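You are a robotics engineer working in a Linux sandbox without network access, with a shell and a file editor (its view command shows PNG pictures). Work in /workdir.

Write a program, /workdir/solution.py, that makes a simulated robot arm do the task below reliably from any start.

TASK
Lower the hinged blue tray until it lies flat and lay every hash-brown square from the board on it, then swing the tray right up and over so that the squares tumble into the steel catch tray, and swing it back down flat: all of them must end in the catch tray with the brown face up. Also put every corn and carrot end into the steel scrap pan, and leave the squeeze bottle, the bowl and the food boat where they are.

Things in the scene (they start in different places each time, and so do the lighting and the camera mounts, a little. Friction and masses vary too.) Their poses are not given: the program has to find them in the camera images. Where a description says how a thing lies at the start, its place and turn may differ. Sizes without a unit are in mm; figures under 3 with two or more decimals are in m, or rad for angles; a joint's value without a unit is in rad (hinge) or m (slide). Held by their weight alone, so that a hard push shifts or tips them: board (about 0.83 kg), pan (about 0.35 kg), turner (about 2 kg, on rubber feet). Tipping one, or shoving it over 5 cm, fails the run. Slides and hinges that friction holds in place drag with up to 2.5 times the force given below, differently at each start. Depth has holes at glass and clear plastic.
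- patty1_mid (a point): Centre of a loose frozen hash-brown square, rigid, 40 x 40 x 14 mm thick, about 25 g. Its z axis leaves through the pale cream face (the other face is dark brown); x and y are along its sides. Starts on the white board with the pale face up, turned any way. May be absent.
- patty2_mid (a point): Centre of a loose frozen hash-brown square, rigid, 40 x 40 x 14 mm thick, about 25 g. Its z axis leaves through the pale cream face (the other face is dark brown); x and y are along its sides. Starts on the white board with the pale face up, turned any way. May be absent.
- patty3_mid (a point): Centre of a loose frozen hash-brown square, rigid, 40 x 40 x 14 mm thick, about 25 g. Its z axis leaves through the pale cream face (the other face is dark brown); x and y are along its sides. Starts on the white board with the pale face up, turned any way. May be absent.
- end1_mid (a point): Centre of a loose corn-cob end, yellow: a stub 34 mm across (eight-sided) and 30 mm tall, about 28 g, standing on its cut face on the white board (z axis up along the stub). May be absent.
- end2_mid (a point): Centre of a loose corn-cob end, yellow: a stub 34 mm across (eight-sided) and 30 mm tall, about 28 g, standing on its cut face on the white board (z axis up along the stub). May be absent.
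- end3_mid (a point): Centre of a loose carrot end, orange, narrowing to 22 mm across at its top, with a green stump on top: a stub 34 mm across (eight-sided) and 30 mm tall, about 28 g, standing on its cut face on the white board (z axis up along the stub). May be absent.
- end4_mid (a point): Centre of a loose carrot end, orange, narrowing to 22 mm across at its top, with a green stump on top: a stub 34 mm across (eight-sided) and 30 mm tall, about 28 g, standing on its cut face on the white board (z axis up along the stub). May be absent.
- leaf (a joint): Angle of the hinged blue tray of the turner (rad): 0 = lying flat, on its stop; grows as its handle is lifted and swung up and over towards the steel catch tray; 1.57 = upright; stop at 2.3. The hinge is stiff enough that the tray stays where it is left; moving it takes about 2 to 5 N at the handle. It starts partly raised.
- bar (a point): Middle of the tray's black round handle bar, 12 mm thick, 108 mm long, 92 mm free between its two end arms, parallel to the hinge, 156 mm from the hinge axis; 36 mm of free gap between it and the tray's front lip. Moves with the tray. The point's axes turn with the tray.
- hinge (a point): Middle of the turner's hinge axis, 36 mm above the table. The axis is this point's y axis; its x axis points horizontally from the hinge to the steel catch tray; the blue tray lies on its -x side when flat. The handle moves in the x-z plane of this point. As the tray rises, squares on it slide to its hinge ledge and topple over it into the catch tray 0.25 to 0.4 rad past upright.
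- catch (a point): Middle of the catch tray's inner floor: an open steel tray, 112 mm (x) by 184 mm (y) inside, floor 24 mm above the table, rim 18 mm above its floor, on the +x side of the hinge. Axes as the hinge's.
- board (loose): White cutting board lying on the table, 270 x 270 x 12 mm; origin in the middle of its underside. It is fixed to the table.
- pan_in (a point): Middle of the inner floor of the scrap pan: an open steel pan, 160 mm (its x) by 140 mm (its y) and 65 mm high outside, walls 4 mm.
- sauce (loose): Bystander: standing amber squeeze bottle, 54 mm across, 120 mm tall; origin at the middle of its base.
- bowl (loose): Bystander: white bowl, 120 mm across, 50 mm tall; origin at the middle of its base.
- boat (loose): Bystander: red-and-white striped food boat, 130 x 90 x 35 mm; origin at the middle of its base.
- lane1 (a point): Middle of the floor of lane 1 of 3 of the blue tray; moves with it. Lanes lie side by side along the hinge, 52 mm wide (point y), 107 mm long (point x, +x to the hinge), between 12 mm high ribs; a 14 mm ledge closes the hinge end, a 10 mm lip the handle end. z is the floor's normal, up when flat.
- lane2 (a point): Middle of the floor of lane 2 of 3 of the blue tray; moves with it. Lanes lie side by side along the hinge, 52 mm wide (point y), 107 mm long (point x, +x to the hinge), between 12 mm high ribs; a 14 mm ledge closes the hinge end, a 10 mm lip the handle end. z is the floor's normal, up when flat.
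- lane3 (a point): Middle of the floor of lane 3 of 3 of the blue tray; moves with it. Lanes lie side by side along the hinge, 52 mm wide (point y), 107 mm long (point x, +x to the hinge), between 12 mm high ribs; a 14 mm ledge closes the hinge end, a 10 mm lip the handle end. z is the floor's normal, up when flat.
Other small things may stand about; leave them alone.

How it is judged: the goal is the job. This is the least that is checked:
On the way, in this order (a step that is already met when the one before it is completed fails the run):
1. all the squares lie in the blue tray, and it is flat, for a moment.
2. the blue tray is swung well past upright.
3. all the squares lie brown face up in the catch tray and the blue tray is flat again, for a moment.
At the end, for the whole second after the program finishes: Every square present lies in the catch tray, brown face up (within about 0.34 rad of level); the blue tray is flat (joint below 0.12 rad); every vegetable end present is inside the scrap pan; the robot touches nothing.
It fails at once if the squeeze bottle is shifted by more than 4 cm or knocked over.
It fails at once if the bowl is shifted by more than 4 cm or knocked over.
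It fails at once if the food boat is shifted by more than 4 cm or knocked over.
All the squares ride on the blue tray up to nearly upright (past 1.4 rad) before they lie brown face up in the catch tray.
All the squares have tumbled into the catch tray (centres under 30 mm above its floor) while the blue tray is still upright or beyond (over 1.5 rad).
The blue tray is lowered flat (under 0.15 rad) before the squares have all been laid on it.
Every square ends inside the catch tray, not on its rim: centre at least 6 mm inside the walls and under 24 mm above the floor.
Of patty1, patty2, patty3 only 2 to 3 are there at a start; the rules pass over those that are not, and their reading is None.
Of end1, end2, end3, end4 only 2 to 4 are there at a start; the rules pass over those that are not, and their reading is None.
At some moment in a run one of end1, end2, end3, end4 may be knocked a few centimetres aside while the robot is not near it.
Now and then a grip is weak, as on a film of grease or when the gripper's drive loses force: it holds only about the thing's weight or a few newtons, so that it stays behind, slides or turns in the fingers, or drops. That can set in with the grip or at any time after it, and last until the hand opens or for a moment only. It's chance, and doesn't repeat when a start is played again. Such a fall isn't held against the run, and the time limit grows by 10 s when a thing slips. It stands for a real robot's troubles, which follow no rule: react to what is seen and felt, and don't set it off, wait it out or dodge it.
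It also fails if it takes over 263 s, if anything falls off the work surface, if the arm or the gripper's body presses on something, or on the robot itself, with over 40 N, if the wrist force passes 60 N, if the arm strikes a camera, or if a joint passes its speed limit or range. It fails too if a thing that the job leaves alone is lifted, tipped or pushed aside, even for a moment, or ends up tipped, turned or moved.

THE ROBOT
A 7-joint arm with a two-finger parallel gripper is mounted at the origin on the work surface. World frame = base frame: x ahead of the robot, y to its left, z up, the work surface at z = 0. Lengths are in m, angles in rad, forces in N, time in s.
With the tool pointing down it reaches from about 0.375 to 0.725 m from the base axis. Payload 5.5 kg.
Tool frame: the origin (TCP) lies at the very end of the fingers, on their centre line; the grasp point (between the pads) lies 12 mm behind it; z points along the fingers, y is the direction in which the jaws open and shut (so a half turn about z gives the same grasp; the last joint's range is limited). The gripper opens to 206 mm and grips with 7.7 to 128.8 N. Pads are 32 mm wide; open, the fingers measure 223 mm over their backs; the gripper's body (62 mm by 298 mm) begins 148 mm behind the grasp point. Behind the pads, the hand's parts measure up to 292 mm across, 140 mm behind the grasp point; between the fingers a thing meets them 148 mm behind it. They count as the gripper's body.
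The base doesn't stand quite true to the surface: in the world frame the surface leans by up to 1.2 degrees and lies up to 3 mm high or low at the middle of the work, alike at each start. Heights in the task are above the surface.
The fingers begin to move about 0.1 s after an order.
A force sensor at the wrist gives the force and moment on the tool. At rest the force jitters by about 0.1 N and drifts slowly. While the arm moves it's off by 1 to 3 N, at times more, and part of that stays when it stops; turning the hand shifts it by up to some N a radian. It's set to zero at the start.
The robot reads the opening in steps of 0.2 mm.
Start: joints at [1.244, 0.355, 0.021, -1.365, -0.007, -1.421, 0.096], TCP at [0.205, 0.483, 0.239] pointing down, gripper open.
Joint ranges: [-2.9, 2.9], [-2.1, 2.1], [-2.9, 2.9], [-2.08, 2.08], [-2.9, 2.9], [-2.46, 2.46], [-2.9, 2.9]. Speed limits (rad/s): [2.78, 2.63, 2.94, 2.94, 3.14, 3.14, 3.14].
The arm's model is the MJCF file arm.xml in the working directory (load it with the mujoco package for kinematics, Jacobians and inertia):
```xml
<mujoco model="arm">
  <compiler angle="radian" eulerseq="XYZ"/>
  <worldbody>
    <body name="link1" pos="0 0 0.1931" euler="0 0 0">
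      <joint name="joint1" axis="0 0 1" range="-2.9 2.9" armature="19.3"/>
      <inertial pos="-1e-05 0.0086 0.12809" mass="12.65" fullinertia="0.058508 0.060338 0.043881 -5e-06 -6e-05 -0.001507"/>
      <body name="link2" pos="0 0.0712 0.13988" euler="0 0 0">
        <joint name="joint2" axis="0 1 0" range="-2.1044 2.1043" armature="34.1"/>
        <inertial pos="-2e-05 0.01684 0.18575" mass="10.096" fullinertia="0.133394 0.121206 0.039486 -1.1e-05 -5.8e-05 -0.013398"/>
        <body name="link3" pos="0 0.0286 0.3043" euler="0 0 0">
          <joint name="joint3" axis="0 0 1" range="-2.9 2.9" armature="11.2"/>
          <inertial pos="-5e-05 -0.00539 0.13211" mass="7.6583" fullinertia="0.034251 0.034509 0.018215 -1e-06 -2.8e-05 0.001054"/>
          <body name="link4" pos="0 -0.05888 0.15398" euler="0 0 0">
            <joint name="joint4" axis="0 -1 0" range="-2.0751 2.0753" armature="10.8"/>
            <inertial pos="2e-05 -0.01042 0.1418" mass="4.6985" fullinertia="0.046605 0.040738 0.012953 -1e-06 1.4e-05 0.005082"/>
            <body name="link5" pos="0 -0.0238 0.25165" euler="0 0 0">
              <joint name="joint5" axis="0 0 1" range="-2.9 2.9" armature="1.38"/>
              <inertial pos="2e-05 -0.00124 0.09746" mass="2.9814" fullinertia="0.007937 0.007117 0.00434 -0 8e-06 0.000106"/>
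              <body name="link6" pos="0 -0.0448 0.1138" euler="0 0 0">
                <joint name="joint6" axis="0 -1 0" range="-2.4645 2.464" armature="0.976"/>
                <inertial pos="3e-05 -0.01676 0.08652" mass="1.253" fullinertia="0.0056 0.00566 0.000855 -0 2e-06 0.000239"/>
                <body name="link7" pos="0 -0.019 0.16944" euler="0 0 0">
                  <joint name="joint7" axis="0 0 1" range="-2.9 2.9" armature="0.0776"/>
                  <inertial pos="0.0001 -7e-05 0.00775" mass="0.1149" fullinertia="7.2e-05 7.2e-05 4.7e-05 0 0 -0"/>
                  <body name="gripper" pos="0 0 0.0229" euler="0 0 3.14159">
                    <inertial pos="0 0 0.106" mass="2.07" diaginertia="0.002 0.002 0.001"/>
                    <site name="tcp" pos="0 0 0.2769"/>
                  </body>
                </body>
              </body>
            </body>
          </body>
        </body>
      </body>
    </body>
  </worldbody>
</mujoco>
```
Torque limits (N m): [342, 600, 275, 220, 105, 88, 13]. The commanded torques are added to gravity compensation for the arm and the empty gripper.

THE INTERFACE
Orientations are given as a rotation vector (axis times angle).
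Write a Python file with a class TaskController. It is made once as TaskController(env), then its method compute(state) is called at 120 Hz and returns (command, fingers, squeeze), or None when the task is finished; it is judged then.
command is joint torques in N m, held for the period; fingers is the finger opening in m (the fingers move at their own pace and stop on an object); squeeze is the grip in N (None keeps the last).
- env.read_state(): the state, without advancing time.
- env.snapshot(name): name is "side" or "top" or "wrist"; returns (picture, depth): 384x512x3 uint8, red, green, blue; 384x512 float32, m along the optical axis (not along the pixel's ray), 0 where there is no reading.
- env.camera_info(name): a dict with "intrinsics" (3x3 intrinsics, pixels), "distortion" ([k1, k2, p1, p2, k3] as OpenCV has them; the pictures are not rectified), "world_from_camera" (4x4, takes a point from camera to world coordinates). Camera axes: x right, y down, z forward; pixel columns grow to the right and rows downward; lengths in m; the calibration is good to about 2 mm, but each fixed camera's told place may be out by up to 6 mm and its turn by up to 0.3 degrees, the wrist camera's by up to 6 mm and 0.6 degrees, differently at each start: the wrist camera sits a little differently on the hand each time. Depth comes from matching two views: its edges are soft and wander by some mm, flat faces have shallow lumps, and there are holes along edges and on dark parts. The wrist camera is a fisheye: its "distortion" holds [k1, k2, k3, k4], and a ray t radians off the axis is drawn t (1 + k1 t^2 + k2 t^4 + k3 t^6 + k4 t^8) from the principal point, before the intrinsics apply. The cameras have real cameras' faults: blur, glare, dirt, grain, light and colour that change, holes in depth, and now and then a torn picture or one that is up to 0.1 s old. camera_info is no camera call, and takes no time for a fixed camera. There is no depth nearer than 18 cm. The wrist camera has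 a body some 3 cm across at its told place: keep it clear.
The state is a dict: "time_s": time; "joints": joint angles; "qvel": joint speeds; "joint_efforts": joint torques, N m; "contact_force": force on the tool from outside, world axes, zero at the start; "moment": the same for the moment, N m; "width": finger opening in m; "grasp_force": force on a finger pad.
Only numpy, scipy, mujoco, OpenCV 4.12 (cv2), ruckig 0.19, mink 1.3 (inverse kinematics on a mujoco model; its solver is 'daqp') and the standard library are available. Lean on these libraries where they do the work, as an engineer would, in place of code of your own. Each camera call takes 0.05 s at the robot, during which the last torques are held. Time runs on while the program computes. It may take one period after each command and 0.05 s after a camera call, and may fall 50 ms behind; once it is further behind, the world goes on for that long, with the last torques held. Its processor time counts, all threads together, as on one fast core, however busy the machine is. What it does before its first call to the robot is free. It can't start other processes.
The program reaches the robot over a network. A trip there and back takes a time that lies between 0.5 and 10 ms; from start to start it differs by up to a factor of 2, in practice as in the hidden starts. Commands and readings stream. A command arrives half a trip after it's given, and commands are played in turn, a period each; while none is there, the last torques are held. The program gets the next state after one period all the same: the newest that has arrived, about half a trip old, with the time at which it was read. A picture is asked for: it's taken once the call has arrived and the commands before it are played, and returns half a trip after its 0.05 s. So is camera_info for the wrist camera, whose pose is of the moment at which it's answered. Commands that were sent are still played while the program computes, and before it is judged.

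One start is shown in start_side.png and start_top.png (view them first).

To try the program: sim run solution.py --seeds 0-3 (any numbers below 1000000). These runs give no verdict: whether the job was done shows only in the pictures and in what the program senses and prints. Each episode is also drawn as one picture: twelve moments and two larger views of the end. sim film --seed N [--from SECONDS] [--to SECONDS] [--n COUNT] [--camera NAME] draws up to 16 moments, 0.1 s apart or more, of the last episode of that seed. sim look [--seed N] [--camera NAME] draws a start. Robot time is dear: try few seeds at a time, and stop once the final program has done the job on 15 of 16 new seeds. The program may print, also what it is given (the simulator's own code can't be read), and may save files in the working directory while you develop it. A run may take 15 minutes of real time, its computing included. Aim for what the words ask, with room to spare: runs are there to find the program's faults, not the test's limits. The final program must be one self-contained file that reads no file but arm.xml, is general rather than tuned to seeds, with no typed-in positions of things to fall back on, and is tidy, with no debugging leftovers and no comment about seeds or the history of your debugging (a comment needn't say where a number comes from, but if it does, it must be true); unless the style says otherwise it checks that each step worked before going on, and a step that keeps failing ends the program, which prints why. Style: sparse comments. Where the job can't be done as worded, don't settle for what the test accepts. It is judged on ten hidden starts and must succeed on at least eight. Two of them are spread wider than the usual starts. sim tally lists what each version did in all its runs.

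View /workdir/start_side.png

View /workdir/start_top.png

```bash
cd /workdir; ls -la; sim --help; sim run --help; sim look --help; nproc; python -V; python -c "import matplotlib; print(1)"
```

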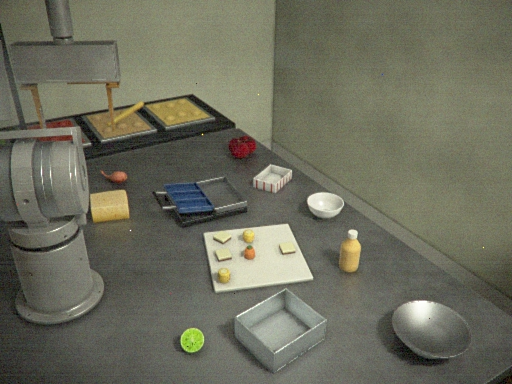

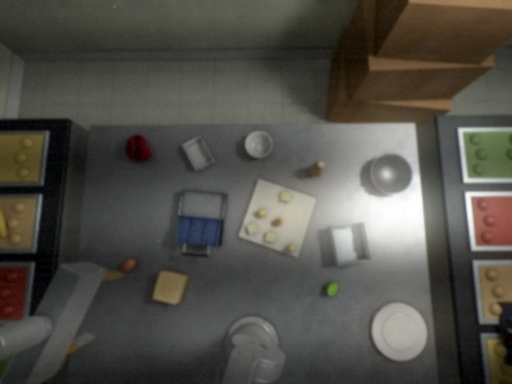

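```text
total 596
drwxr-xr-x  3 agent agent   4096 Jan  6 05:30 .
drwxr-xr-x 23 root  root    4096 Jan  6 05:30 ..
-rw-r--r--  1 agent agent   2423 Jan  1  1970 arm.xml
drwxr-xr-x  2 agent agent   4096 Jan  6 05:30 pics
-rw-r--r--  1 agent agent 354302 Jan  1  1970 start_side.png
-rw-r--r--  1 agent agent 235075 Jan  1  1970 start_top.png
usage: sim [-h] {run,look,film,tally} ...

positional arguments:
  {run,look,film,tally}

options:
  -h, --help            show this help message and exit
usage: sim run [-h] [--seeds SEEDS] [--film] program

positional arguments:
  program

options:
  -h, --help     show this help message and exit
  --seeds SEEDS
  --film
usage: sim look [-h] [--seed SEED] [--camera CAMERA]

options:
  -h, --help       show this help message and exit
  --seed SEED
  --camera CAMERA
4
Python 3.13.15
Traceback (most recent call last):
  File "<string>", line 1, in <module>
    import matplotlib; print(1)
    ^^^^^^^^^^^^^^^^^
ModuleNotFoundError: No module named 'matplotlib'
```

```bash
cd /workdir; for s in 1 2 3 4 5 6; do sim look --seed $s --camera top; sim look --seed $s --camera side; done; sim look --seed 1 --camera wrist; sim look --seed 1;  ls pics; sim tally
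```

```text
picture: /workdir/pics/look_1.png
picture: /workdir/pics/look_2.png
picture: /workdir/pics/look_3.png
picture: /workdir/pics/look_4.png
picture: /workdir/pics/look_5.png
picture: /workdir/pics/look_6.png
picture: /workdir/pics/look_7.png
picture: /workdir/pics/look_8.png
picture: /workdir/pics/look_9.png
picture: /workdir/pics/look_10.png
picture: /workdir/pics/look_11.png
picture: /workdir/pics/look_12.png
picture: /workdir/pics/look_13.png
picture: /workdir/pics/look_14.png
look_1.png
look_10.png
look_11.png
look_12.png
look_13.png
look_14.png
look_2.png
look_3.png
look_4.png
look_5.png
look_6.png
look_7.png
look_8.png
look_9.png
no runs yet
```

```bash
cd /workdir; python -c "
import cv2,numpy as np
I=[cv2.imread(f'pics/look_{i}.png') for i in range(1,15)]
print([i.shape for i in I])
cv2.imwrite('m1.png',np.vstack([np.hstack(I[0:12:2][:3]),np.hstack(I[0:12:2][3:])]))
cv2.imwrite('m2.png',np.vstack([np.hstack(I[1:12:2][:3]),np.hstack(I[1:12:2][3:])]))
"
```

View /workdir/m1.png

View /workdir/m2.png

View /workdir/pics/look_13.png

```text
[(384, 512, 3), (384, 512, 3), (384, 512, 3), (384, 512, 3), (384, 512, 3), (384, 512, 3), (384, 512, 3), (384, 512, 3), (384, 512, 3), (384, 512, 3), (384, 512, 3), (384, 512, 3), (384, 512, 3), (384, 512, 3)]
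```

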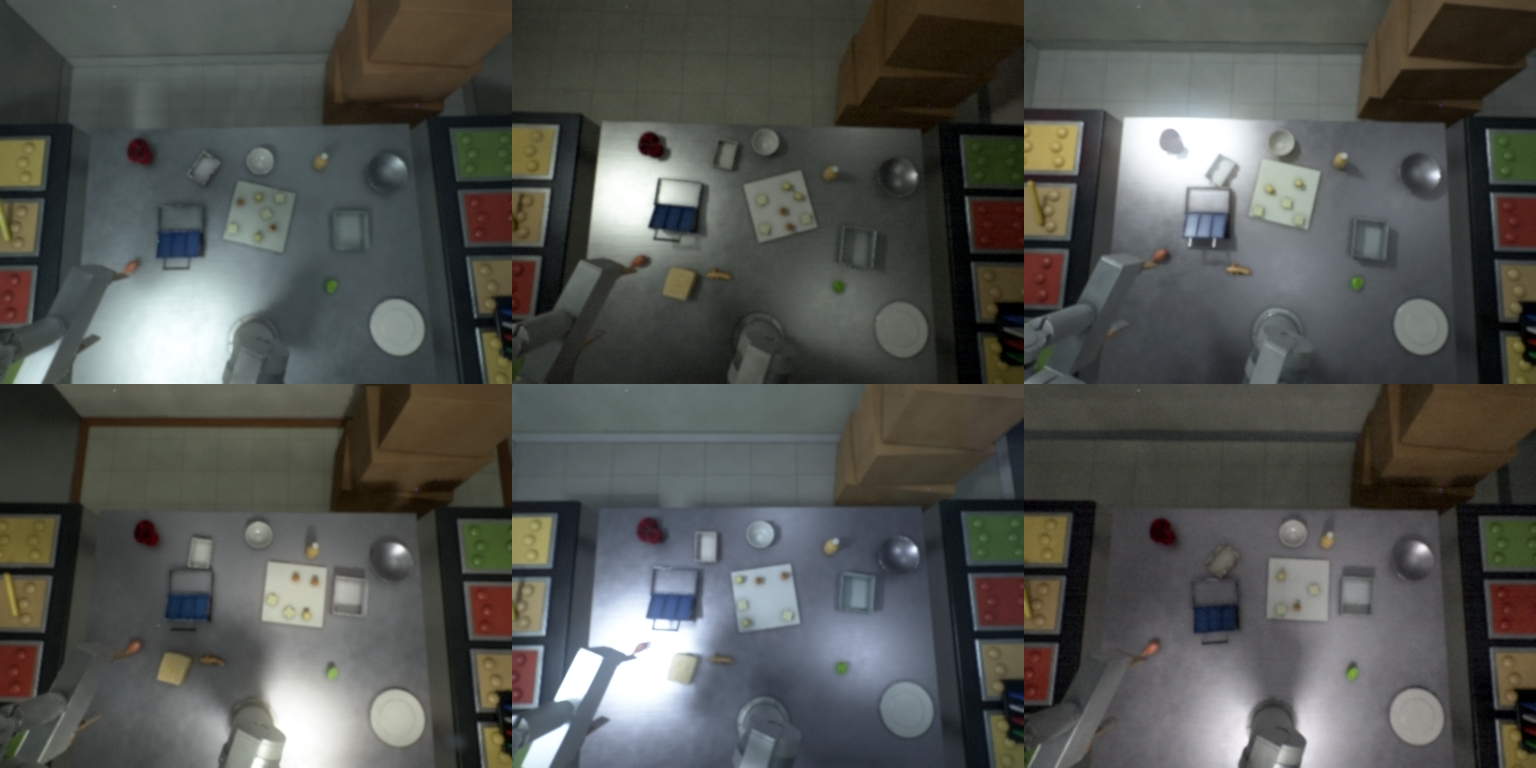

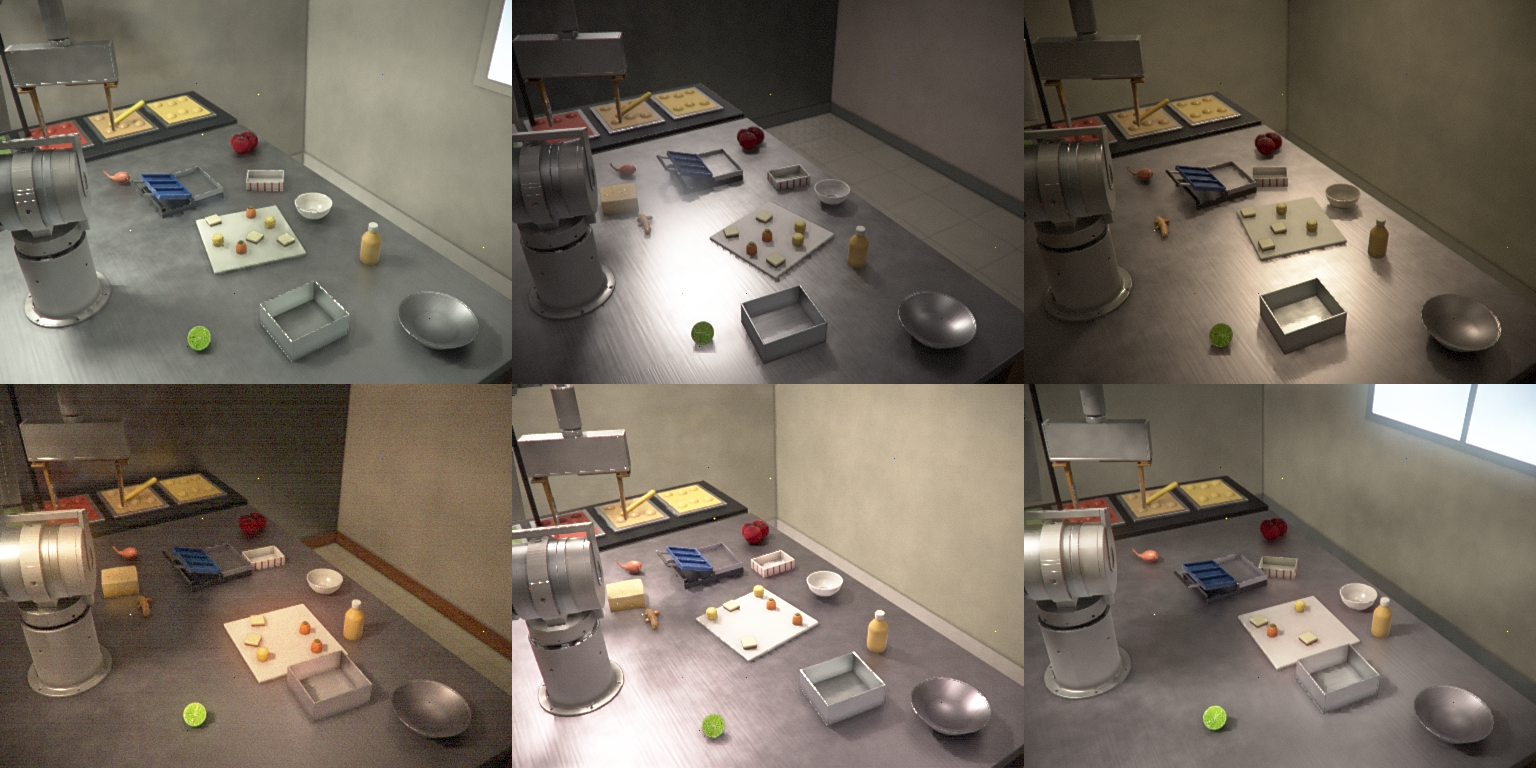

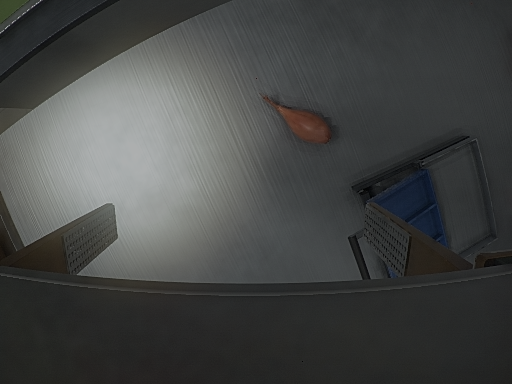

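```bash
mkdir -p /workdir/dev /workdir/data; cd /workdir; cat > dev/probe0.py <<'E'
import numpy as np, pickle
np.set_printoptions(precision=4,suppress=True,linewidth=150)
class TaskController:
    def __init__(s,env):
        s.env=env; s.n=0
    def compute(s,st):
        if s.n==0:
            print(st); D={'st':st}
            for c in ('top','side','wrist'):
                i=s.env.camera_info(c); print(c,i); D[c]=(s.env.snapshot(c),i)
            pickle.dump(D,open('/workdir/data/p0.pkl','wb'))
        s.n+=1
        if s.n>30: print(st); return None
        return np.zeros(7),0.206,20
E
sim run dev/probe0.py --seeds 1
python - <<'E'
import mujoco,numpy as np,pickle,mink,inspect
np.set_printoptions(precision=4,suppress=True,linewidth=150)
D=pickle.load(open('data/p0.pkl','rb'))
m=mujoco.MjModel.from_xml_path('arm.xml');d=mujoco.MjData(m);d.qpos[:]=D['st']['joints'];mujoco.mj_forward(m,d)
T=np.eye(4);T[:3,:3]=d.site_xmat[0].reshape(3,3);T[:3,3]=d.site_xpos[0];print(T);print(np.linalg.inv(T)@D['wrist'][1]['world_from_camera'])
print(inspect.signature(mink.solve_ik),inspect.signature(mink.FrameTask),mujoco.__version__)
E
```

```text
seed 1: ran (1.72 s)
  peaks (forces smoothed over 0.04 s; joint_speed as a share of its limit): {'wrist_N': 0.03, 'joint_speed': 0.0}
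  printed:
    {'time_s': 0.0, 'joints': array([ 1.2445,  0.3552,  0.0213, -1.3659, -0.0073, -1.4215,  0.0955]), 'qvel': array([-0.0022, -0.0001,  0.0027,  0.0021,  0.0015,  0.002 ,  0.0011]), 'joint_efforts': array([  0.21  , -62.6651,  -3.196 ,  29.0028,  -2.0874,   0.1239,   0.0073]), 'contact_force': array([0., 0., 0.]), 'moment': array([ 0.0027, -0.0061,  0.0018]), 'grasp_force': 0.0, 'width': 0.20566}
    top {'intrinsics': array([[280.256,   0.   , 260.108],
           [  0.   , 280.256, 199.564],
           [  0.   ,   0.   ,   1.   ]]), 'distortion': array([0., 0., 0., 0., 0.]), 'world_from_camera': array([[-0.02  , -0.9872,  0.1581,  0.3941],
           [-0.9997,  0.0175, -0.0169, -0.009 ],
           [ 0.0139, -0.1584, -0.9873,  1.248 ],
           [ 0.    ,  0.    ,  0.    ,  1.    ]])}
    side {'intrinsics': array([[487.04  ,   0.    , 261.4733],
           [  0.    , 487.04  , 204.7267],
           [  0.    ,   0.    ,   1.    ]]), 'distortion': array([-0.0193,  0.    ,  0.    ,  0.    ,  0.    ]), 'world_from_camera': array([[ 0.8474, -0.2997,  0.4382, -0.0538],
           [-0.5308, -0.4603,  0.7116, -1.0628],
           [-0.0116, -0.8357, -0.5491,  0.8908],
           [ 0.    ,  0.    ,  0.    ,  1.    ]])}
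    wrist {'intrinsics': array([[335.44,   0.  , 255.5 ],
           [  0.  , 335.2 , 191.5 ],
           [  0.  ,   0.  ,   1.  ]]), 'distortion': array([-0.012,  0.   ,  0.   ,  0.   ]), 'world_from_camera': array([[ 0.9208, -0.3822, -0.0774,  0.2418],
           [-0.39  , -0.9026, -0.1822,  0.5474],
           [-0.0002,  0.198 , -0.9802,  0.4952],
           [ 0.    ,  0.    ,  0.    ,  1.    ]])}
    {'time_s': 0.4167, 'joints': array([ 1.2445,  0.3552,  0.0212, -1.3659, -0.0073, -1.4215,  0.0955]), 'qvel': array([-0.    ,  0.0009,  0.    , -0.0006, -0.0004,  0.0008,  0.0012]), 'joint_efforts': array([  0.2087, -62.8297,  -3.208 ,  28.9497,  -2.1002,   0.1261,  -0.0018]), 'contact_force': array([ 0.1644,  0.1716, -0.067 ]), 'moment': array([-0.0009, -0.0067, -0.004 ]), 'grasp_force': 0.0, 'width': 0.20566}
seed 1 drawn, picture: /workdir/pics/film_1_1.png
1 run
[[ 0.3901  0.9208 -0.0004  0.2046]
 [ 0.9208 -0.3901 -0.0009  0.4831]
 [-0.001  -0.0001 -1.      0.2381]
 [ 0.      0.      0.      1.    ]]
[[ 0.0001 -0.9804 -0.1971  0.0734]
 [ 1.      0.0002 -0.0001  0.0091]
 [ 0.0001 -0.1971  0.9804 -0.2572]
 [ 0.      0.      0.      1.    ]]
(configuration: mink.configuration.Configuration, tasks: Sequence[mink.tasks.task.BaseTask], dt: float, solver: str, damping: float = 1e-12, safety_break: bool = False, limits: Optional[Sequence[mink.limits.limit.Limit]] = None, constraints: Optional[Sequence[mink.tasks.task.Task]] = None, **kwargs) -> numpy.ndarray (frame_name: 'str | int', frame_type: 'str', position_cost: 'npt.ArrayLike', orientation_cost: 'npt.ArrayLike', gain: 'float' = 1.0, lm_damping: 'float' = 0.0) 3.10.0
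```

```bash
cd /workdir; cat > dev/v0.py <<'E'
import pickle,cv2,numpy as np
D=pickle.load(open('data/p0.pkl','rb'))
out=[]
for c in ('top','side'):
    (rgb,d),i=D[c];K=i['intrinsics'];T=i['world_from_camera']
    v,u=np.mgrid[:384,:512]
    n=cv2.undistortPoints(np.stack([u,v],-1).reshape(-1,1,2).astype(float),K,i['distortion']).reshape(384,512,2)
    P=(np.dstack([n,np.ones((384,512))])*d[...,None])@T[:3,:3].T+T[:3,3]
    h=cv2.applyColorMap(np.clip((P[...,2]+.02)/.12*255,0,255).astype(np.uint8),cv2.COLORMAP_TURBO);h[d==0]=0
    sl=(slice(110,320),slice(120,400)) if c=='top' else (slice(160,370),slice(120,400))
    out.append(cv2.resize(np.hstack([rgb[sl][...,::-1],h[sl]]),None,fx=2.7,fy=2.7,interpolation=cv2.INTER_NEAREST))
cv2.imwrite('m1.png',np.vstack(out))
E
python dev/v0.py
```

View /workdir/m1.png

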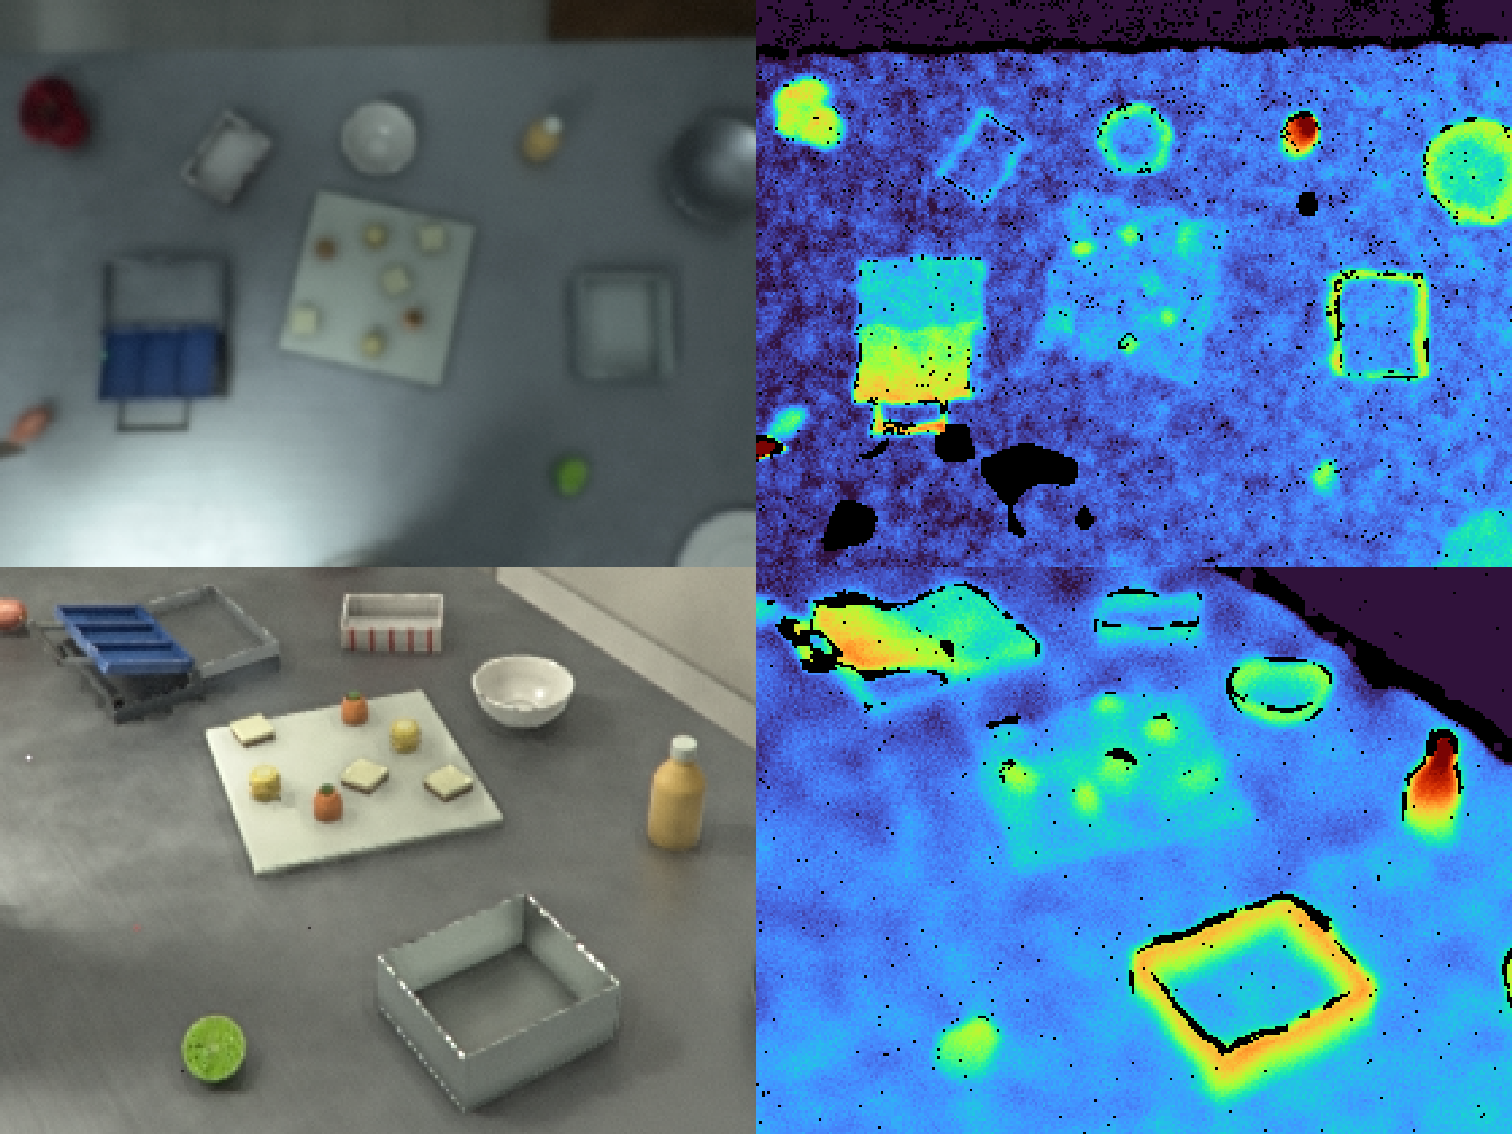

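```bash
cd /workdir; cat > dev/arm.py <<'E'
import collections
import os

import cv2
import mink
import mujoco
import numpy as np
from ruckig import InputParameter, Ruckig, Trajectory
from scipy import ndimage, optimize
from scipy.spatial.transform import Rotation

cv2.setNumThreads(1)
DT = 1 / 120
UP = np.array([0.0, 0.0, 1.0])


def heading(yaw):
    return np.array([np.cos(yaw), np.sin(yaw), 0.0])


def wrap(angle, period=2 * np.pi):
    return (angle + period / 2) % period - period / 2


class Arm:
    """Follows a tool-down pose (x, y, z, yaw); the motions are generators, one step per period."""

    BANDWIDTH = np.array([14.0, 14.0, 14.0, 14.0, 18.0, 18.0, 22.0])
    TORQUE_LIMIT = 0.8 * np.array([342, 600, 275, 220, 105, 88, 13])

    def __init__(self):
        self.model = mujoco.MjModel.from_xml_path('arm.xml')
        self.model.opt.gravity[:] = 0
        self.model.jnt_range[:] += [0.06, -0.06]
        self.model.jnt_range[3, 1] = -0.3
        self.data = mujoco.MjData(self.model)
        self.config = mink.Configuration(self.model)
        self.tool_task = mink.FrameTask('tcp', 'site', position_cost=10.0, orientation_cost=1.0)
        self.posture_task = mink.PostureTask(self.model, cost=[0, 0, 0.1, 0, 0, 0, 0], gain=0.02)
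        self.posture_task.set_target(np.zeros(7))
        self.limits = [mink.ConfigurationLimit(self.model, gain=0.3)]
        self.ruckig = Ruckig(4)
        self.inertia = np.zeros((7, 7))
        self.integral = np.zeros(7)
        self.steady = np.zeros(7)
        self.forces = collections.deque(maxlen=6)
        self.state = None
        self.coasting = False
        self.opening, self.squeeze = 0.1, 20.0

    def sense(self, state):
        first = self.state is None
        self.state = state
        self.forces.append(np.array(state['contact_force']))
        self.data.qpos[:], self.data.qvel[:] = state['joints'], state['qvel']
        mujoco.mj_forward(self.model, self.data)
        if first:
            self.config.update(np.array(state['joints']))
            self.history = collections.deque([self.config.q] * 4, maxlen=4)
            tool = self.tool_frame()
            self.pose = np.append(tool[:3, 3], np.arctan2(tool[1, 0], tool[0, 0]))

    def tool_frame(self):
        frame = np.eye(4)
        frame[:3, :3], frame[:3, 3] = self.data.site_xmat[0].reshape(3, 3), self.data.site_xpos[0]
        return frame

    @property
    def tcp(self):
        return self.data.site_xpos[0].copy()

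    @property
    def force(self):
        return np.mean(self.forces, axis=0)

    @property
    def width(self):
        return self.state['width']

    def torque(self):
        x = heading(self.pose[3])
        turn = mink.SO3.from_matrix(np.column_stack([x, np.cross(-UP, x), -UP]))
        self.tool_task.set_target(mink.SE3.from_rotation_and_translation(turn, self.pose[:3]))
        speed = mink.solve_ik(self.config, [self.tool_task, self.posture_task], DT, 'daqp', 1e-4, limits=self.limits)
        self.config.integrate_inplace(speed / max(1.0, np.abs(speed).max() / 2.2), DT)
        self.history.append(self.config.q)
        # The feedback compares with an older reference, since the readings arrive late.
        q0, q1, q2, q3 = self.history
        error = q1 - self.data.qpos
        rate_error = (q2 - q0) / (2 * DT) - self.data.qvel
        feedforward = np.clip((q3 - 2 * q2 + q1) / DT**2, -12, 12)
        w = self.BANDWIDTH
        mujoco.mj_fullM(self.model, self.data, self.inertia)
        self.integral += self.inertia @ (0.2 * w**3 * error) * DT
        self.integral = np.clip(self.integral, -0.1 * self.TORQUE_LIMIT / 0.8, 0.1 * self.TORQUE_LIMIT / 0.8)
        torque = self.inertia @ (feedforward + w**2 * error + 1.7 * w * rate_error) + self.integral + self.data.qfrc_bias
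        self.steady += 0.25 * (torque - self.steady)
        return np.clip(self.steady if self.coasting else torque, -self.TORQUE_LIMIT, self.TORQUE_LIMIT)

    def wait(self, seconds):
        for _ in range(round(seconds / DT)):
            yield

    def coast(self):
        """Leaves a smoothed torque standing, for a camera call or a long computation."""
        self.coasting = True
        yield
        self.coasting = False

    def profile(self, start, goal, speed, acceleration):
        request, path = InputParameter(4), Trajectory(4)
        request.current_position, request.target_position = list(start), list(goal)
        request.max_velocity = [speed] * 3 + [1.6]
        request.max_acceleration = [acceleration] * 3 + [5.0]
        request.max_jerk = [8 * acceleration] * 3 + [30.0]
        request.synchronization = Synchronization.Phase
        self.ruckig.calculate(request, path)
        for step in range(1, int(path.duration / DT) + 2):
            yield np.array(path.at_time(min(step * DT, path.duration))[0])

    def move(self, position, yaw=None, speed=0.35, acceleration=1.2, stop=None):
        """Moves in a straight line; returns False if stop() ended the move early."""
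        goal = np.append(position, self.pose[3] if yaw is None else yaw)
        for self.pose in self.profile(self.pose, goal, speed, acceleration):
            yield
            if stop and stop():
                return False
        return True
E
sed -i 's/from ruckig import InputParameter, Ruckig, Trajectory/from ruckig import InputParameter, Ruckig, Synchronization, Trajectory/' dev/arm.py
python -c "import mujoco;print(mujoco.mj_fullM.__doc__)"
cat > dev/survey_tail.py <<'E'

import pickle,time
np.set_printoptions(precision=4,suppress=True,linewidth=150)
class TaskController:
    def __init__(s,env):
        s.env=env; s.arm=Arm(); s.job=s.run(); s.log=[]; s.shots=[]
    def shot(s,name,cam='wrist'):
        yield from s.arm.coast()
        i=s.env.camera_info(cam); im=s.env.snapshot(cam)
        s.shots.append(dict(name=name,cam=cam,rgb=im[0],depth=im[1],info=i,tool=s.arm.tool_frame(),t=s.arm.state['time_s'],width=s.arm.width))
        yield
    def run(s):
        a=s.arm; a.opening=0.206
        for c in ('top','side','top'): yield from s.shot(c,c)
        h=np.pi/2
        for n,p,y in [('t1',(.5,.2,.2),h),('t2',(.5,.2,.15),h),('t3',(.45,.25,.16),0),('t4',(.5,.3,.16),-h),('b1',(.55,-.03,.16),-h),('b2',(.5,-.08,.16),0),('b3',(.55,-.13,.16),h),('b4',(.55,-.13,.09),h),('p',(.45,-.36,.2),0)]:
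            if n=='b4': a.opening=.07
            if n=='p': yield from a.move((.55,-.13,.2))
            yield from a.move(p,y); yield from a.wait(.4)
            print(n,(a.tcp-a.pose[:3])*1000,a.force,a.data.qpos,(a.config.q-a.data.qpos)*1000)
            yield from s.shot(n); yield from s.shot(n)
    def compute(s,st):
        s.arm.sense(st)
        try: next(s.job)
        except StopIteration:
            import glob
            n=len(glob.glob('/workdir/data/s*.pkl'))
            pickle.dump(dict(shots=s.shots,log=s.log),open(f'/workdir/data/s{n}_{os.getpid()}.pkl','wb')); return None
        u=s.arm.torque()
        s.log.append(np.r_[st['time_s'],s.arm.pose,s.arm.tcp,st['joints'],s.arm.history[1],u,st['contact_force'],st['width'],st['qvel']])
        return u,s.arm.opening,s.arm.squeeze
E
cat dev/arm.py dev/survey_tail.py > dev/survey.py; sim run dev/survey.py --seeds 1; ls data
```

```text
mj_fullM(m: mujoco._structs.MjModel, d: mujoco._structs.MjData, dst: typing.Annotated[numpy.typing.NDArray[numpy.float64], "[m, n]", "flags.writeable", "flags.c_contiguous"]) -> None

Convert sparse inertia matrix into full (i.e. dense) matrix.

seed 1: ran (18.4 s)
  peaks (forces smoothed over 0.04 s; joint_speed as a share of its limit): {'wrist_N': 6.9, 'joint_speed': 0.56}
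  printed:
    t1 [ 2.7705  0.2287 -0.2291] [0.1356 0.4803 0.7351] [ 0.4646  0.4061  0.0007 -1.3992  0.0001 -1.3307 -1.108 ] [ 2.5401 -0.1557 -0.4455  0.3264 -0.1783 -6.0529  4.5976]
    t2 [ 0.4294 -0.5501 -0.0484] [-0.105   0.2756  0.0359] [ 0.466   0.4384 -0.     -1.4923  0.0001 -1.2106 -1.108 ] [ 1.3202 -0.2153  0.0186 -0.2065 -0.0783 -0.2509  4.5213]
    t3 [ 0.3991  0.4531 -0.0016] [-0.7544 -0.0554 -0.036 ] [ 0.5992  0.3819 -0.0022 -1.5498  0.0015 -1.2082  0.6026] [-0.9203  0.0311  1.6924  0.0889 -1.3515 -1.8108 -4.8377]
    t4 [-0.0804 -0.0874 -0.0524] [-0.9212  0.9978  0.0035] [ 0.6215  0.5259 -0.0021 -1.3226  0.0016 -1.2934  2.1957] [-0.637  -0.5942  1.7007 -0.7119 -1.3475  0.4478 -4.5103]
    b1 [ 1.0267 -0.1357 -0.0721] [-1.4254  0.9943 -0.1825] [ 0.029   0.456  -0.0002 -1.4354  0.0015 -1.2473  1.5988] [ 1.5061  0.4428 -0.0118  0.656  -1.4715 -3.0404  2.3247]
    b2 [ 0.0787 -0.0024  0.0451] [-0.6171  0.1955  0.083 ] [-0.0674  0.364   0.0018 -1.5761 -0.0009 -1.2013 -0.071 ] [ 0.7899  0.4266 -1.3813  0.4215  0.7648 -0.1882  4.8059]
    b3 [ 0.0497 -0.0775 -0.0721] [0.194  0.3752 0.1307] [-0.1507  0.4867  0.0018 -1.3864 -0.0009 -1.2688 -1.7246] [ 0.8797 -0.1689 -1.2197 -0.1959  0.6242  0.3245  4.6036]
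    b4 [ 0.418  -0.037  -0.2766] [0.288  0.3597 0.1487] [-0.1507  0.5451  0.0018 -1.4966 -0.0009 -1.0996 -1.7233] [ 1.2415 -0.3474 -1.8111 -0.0161  0.8987 -0.6349  3.081 ]
    p [-0.7969 -1.394   0.0798] [-0.5959 -0.0359  0.1589] [-0.5938  0.4894 -0.0019 -1.2694 -0.0009 -1.3821 -0.5907] [ 0.4973 -0.0591  1.3864  0.1513  1.1406 -0.8508 -3.0965]
seed 1 drawn, picture: /workdir/pics/film_2_1.png
1 run
p0.pkl
s0_2514.pkl
```

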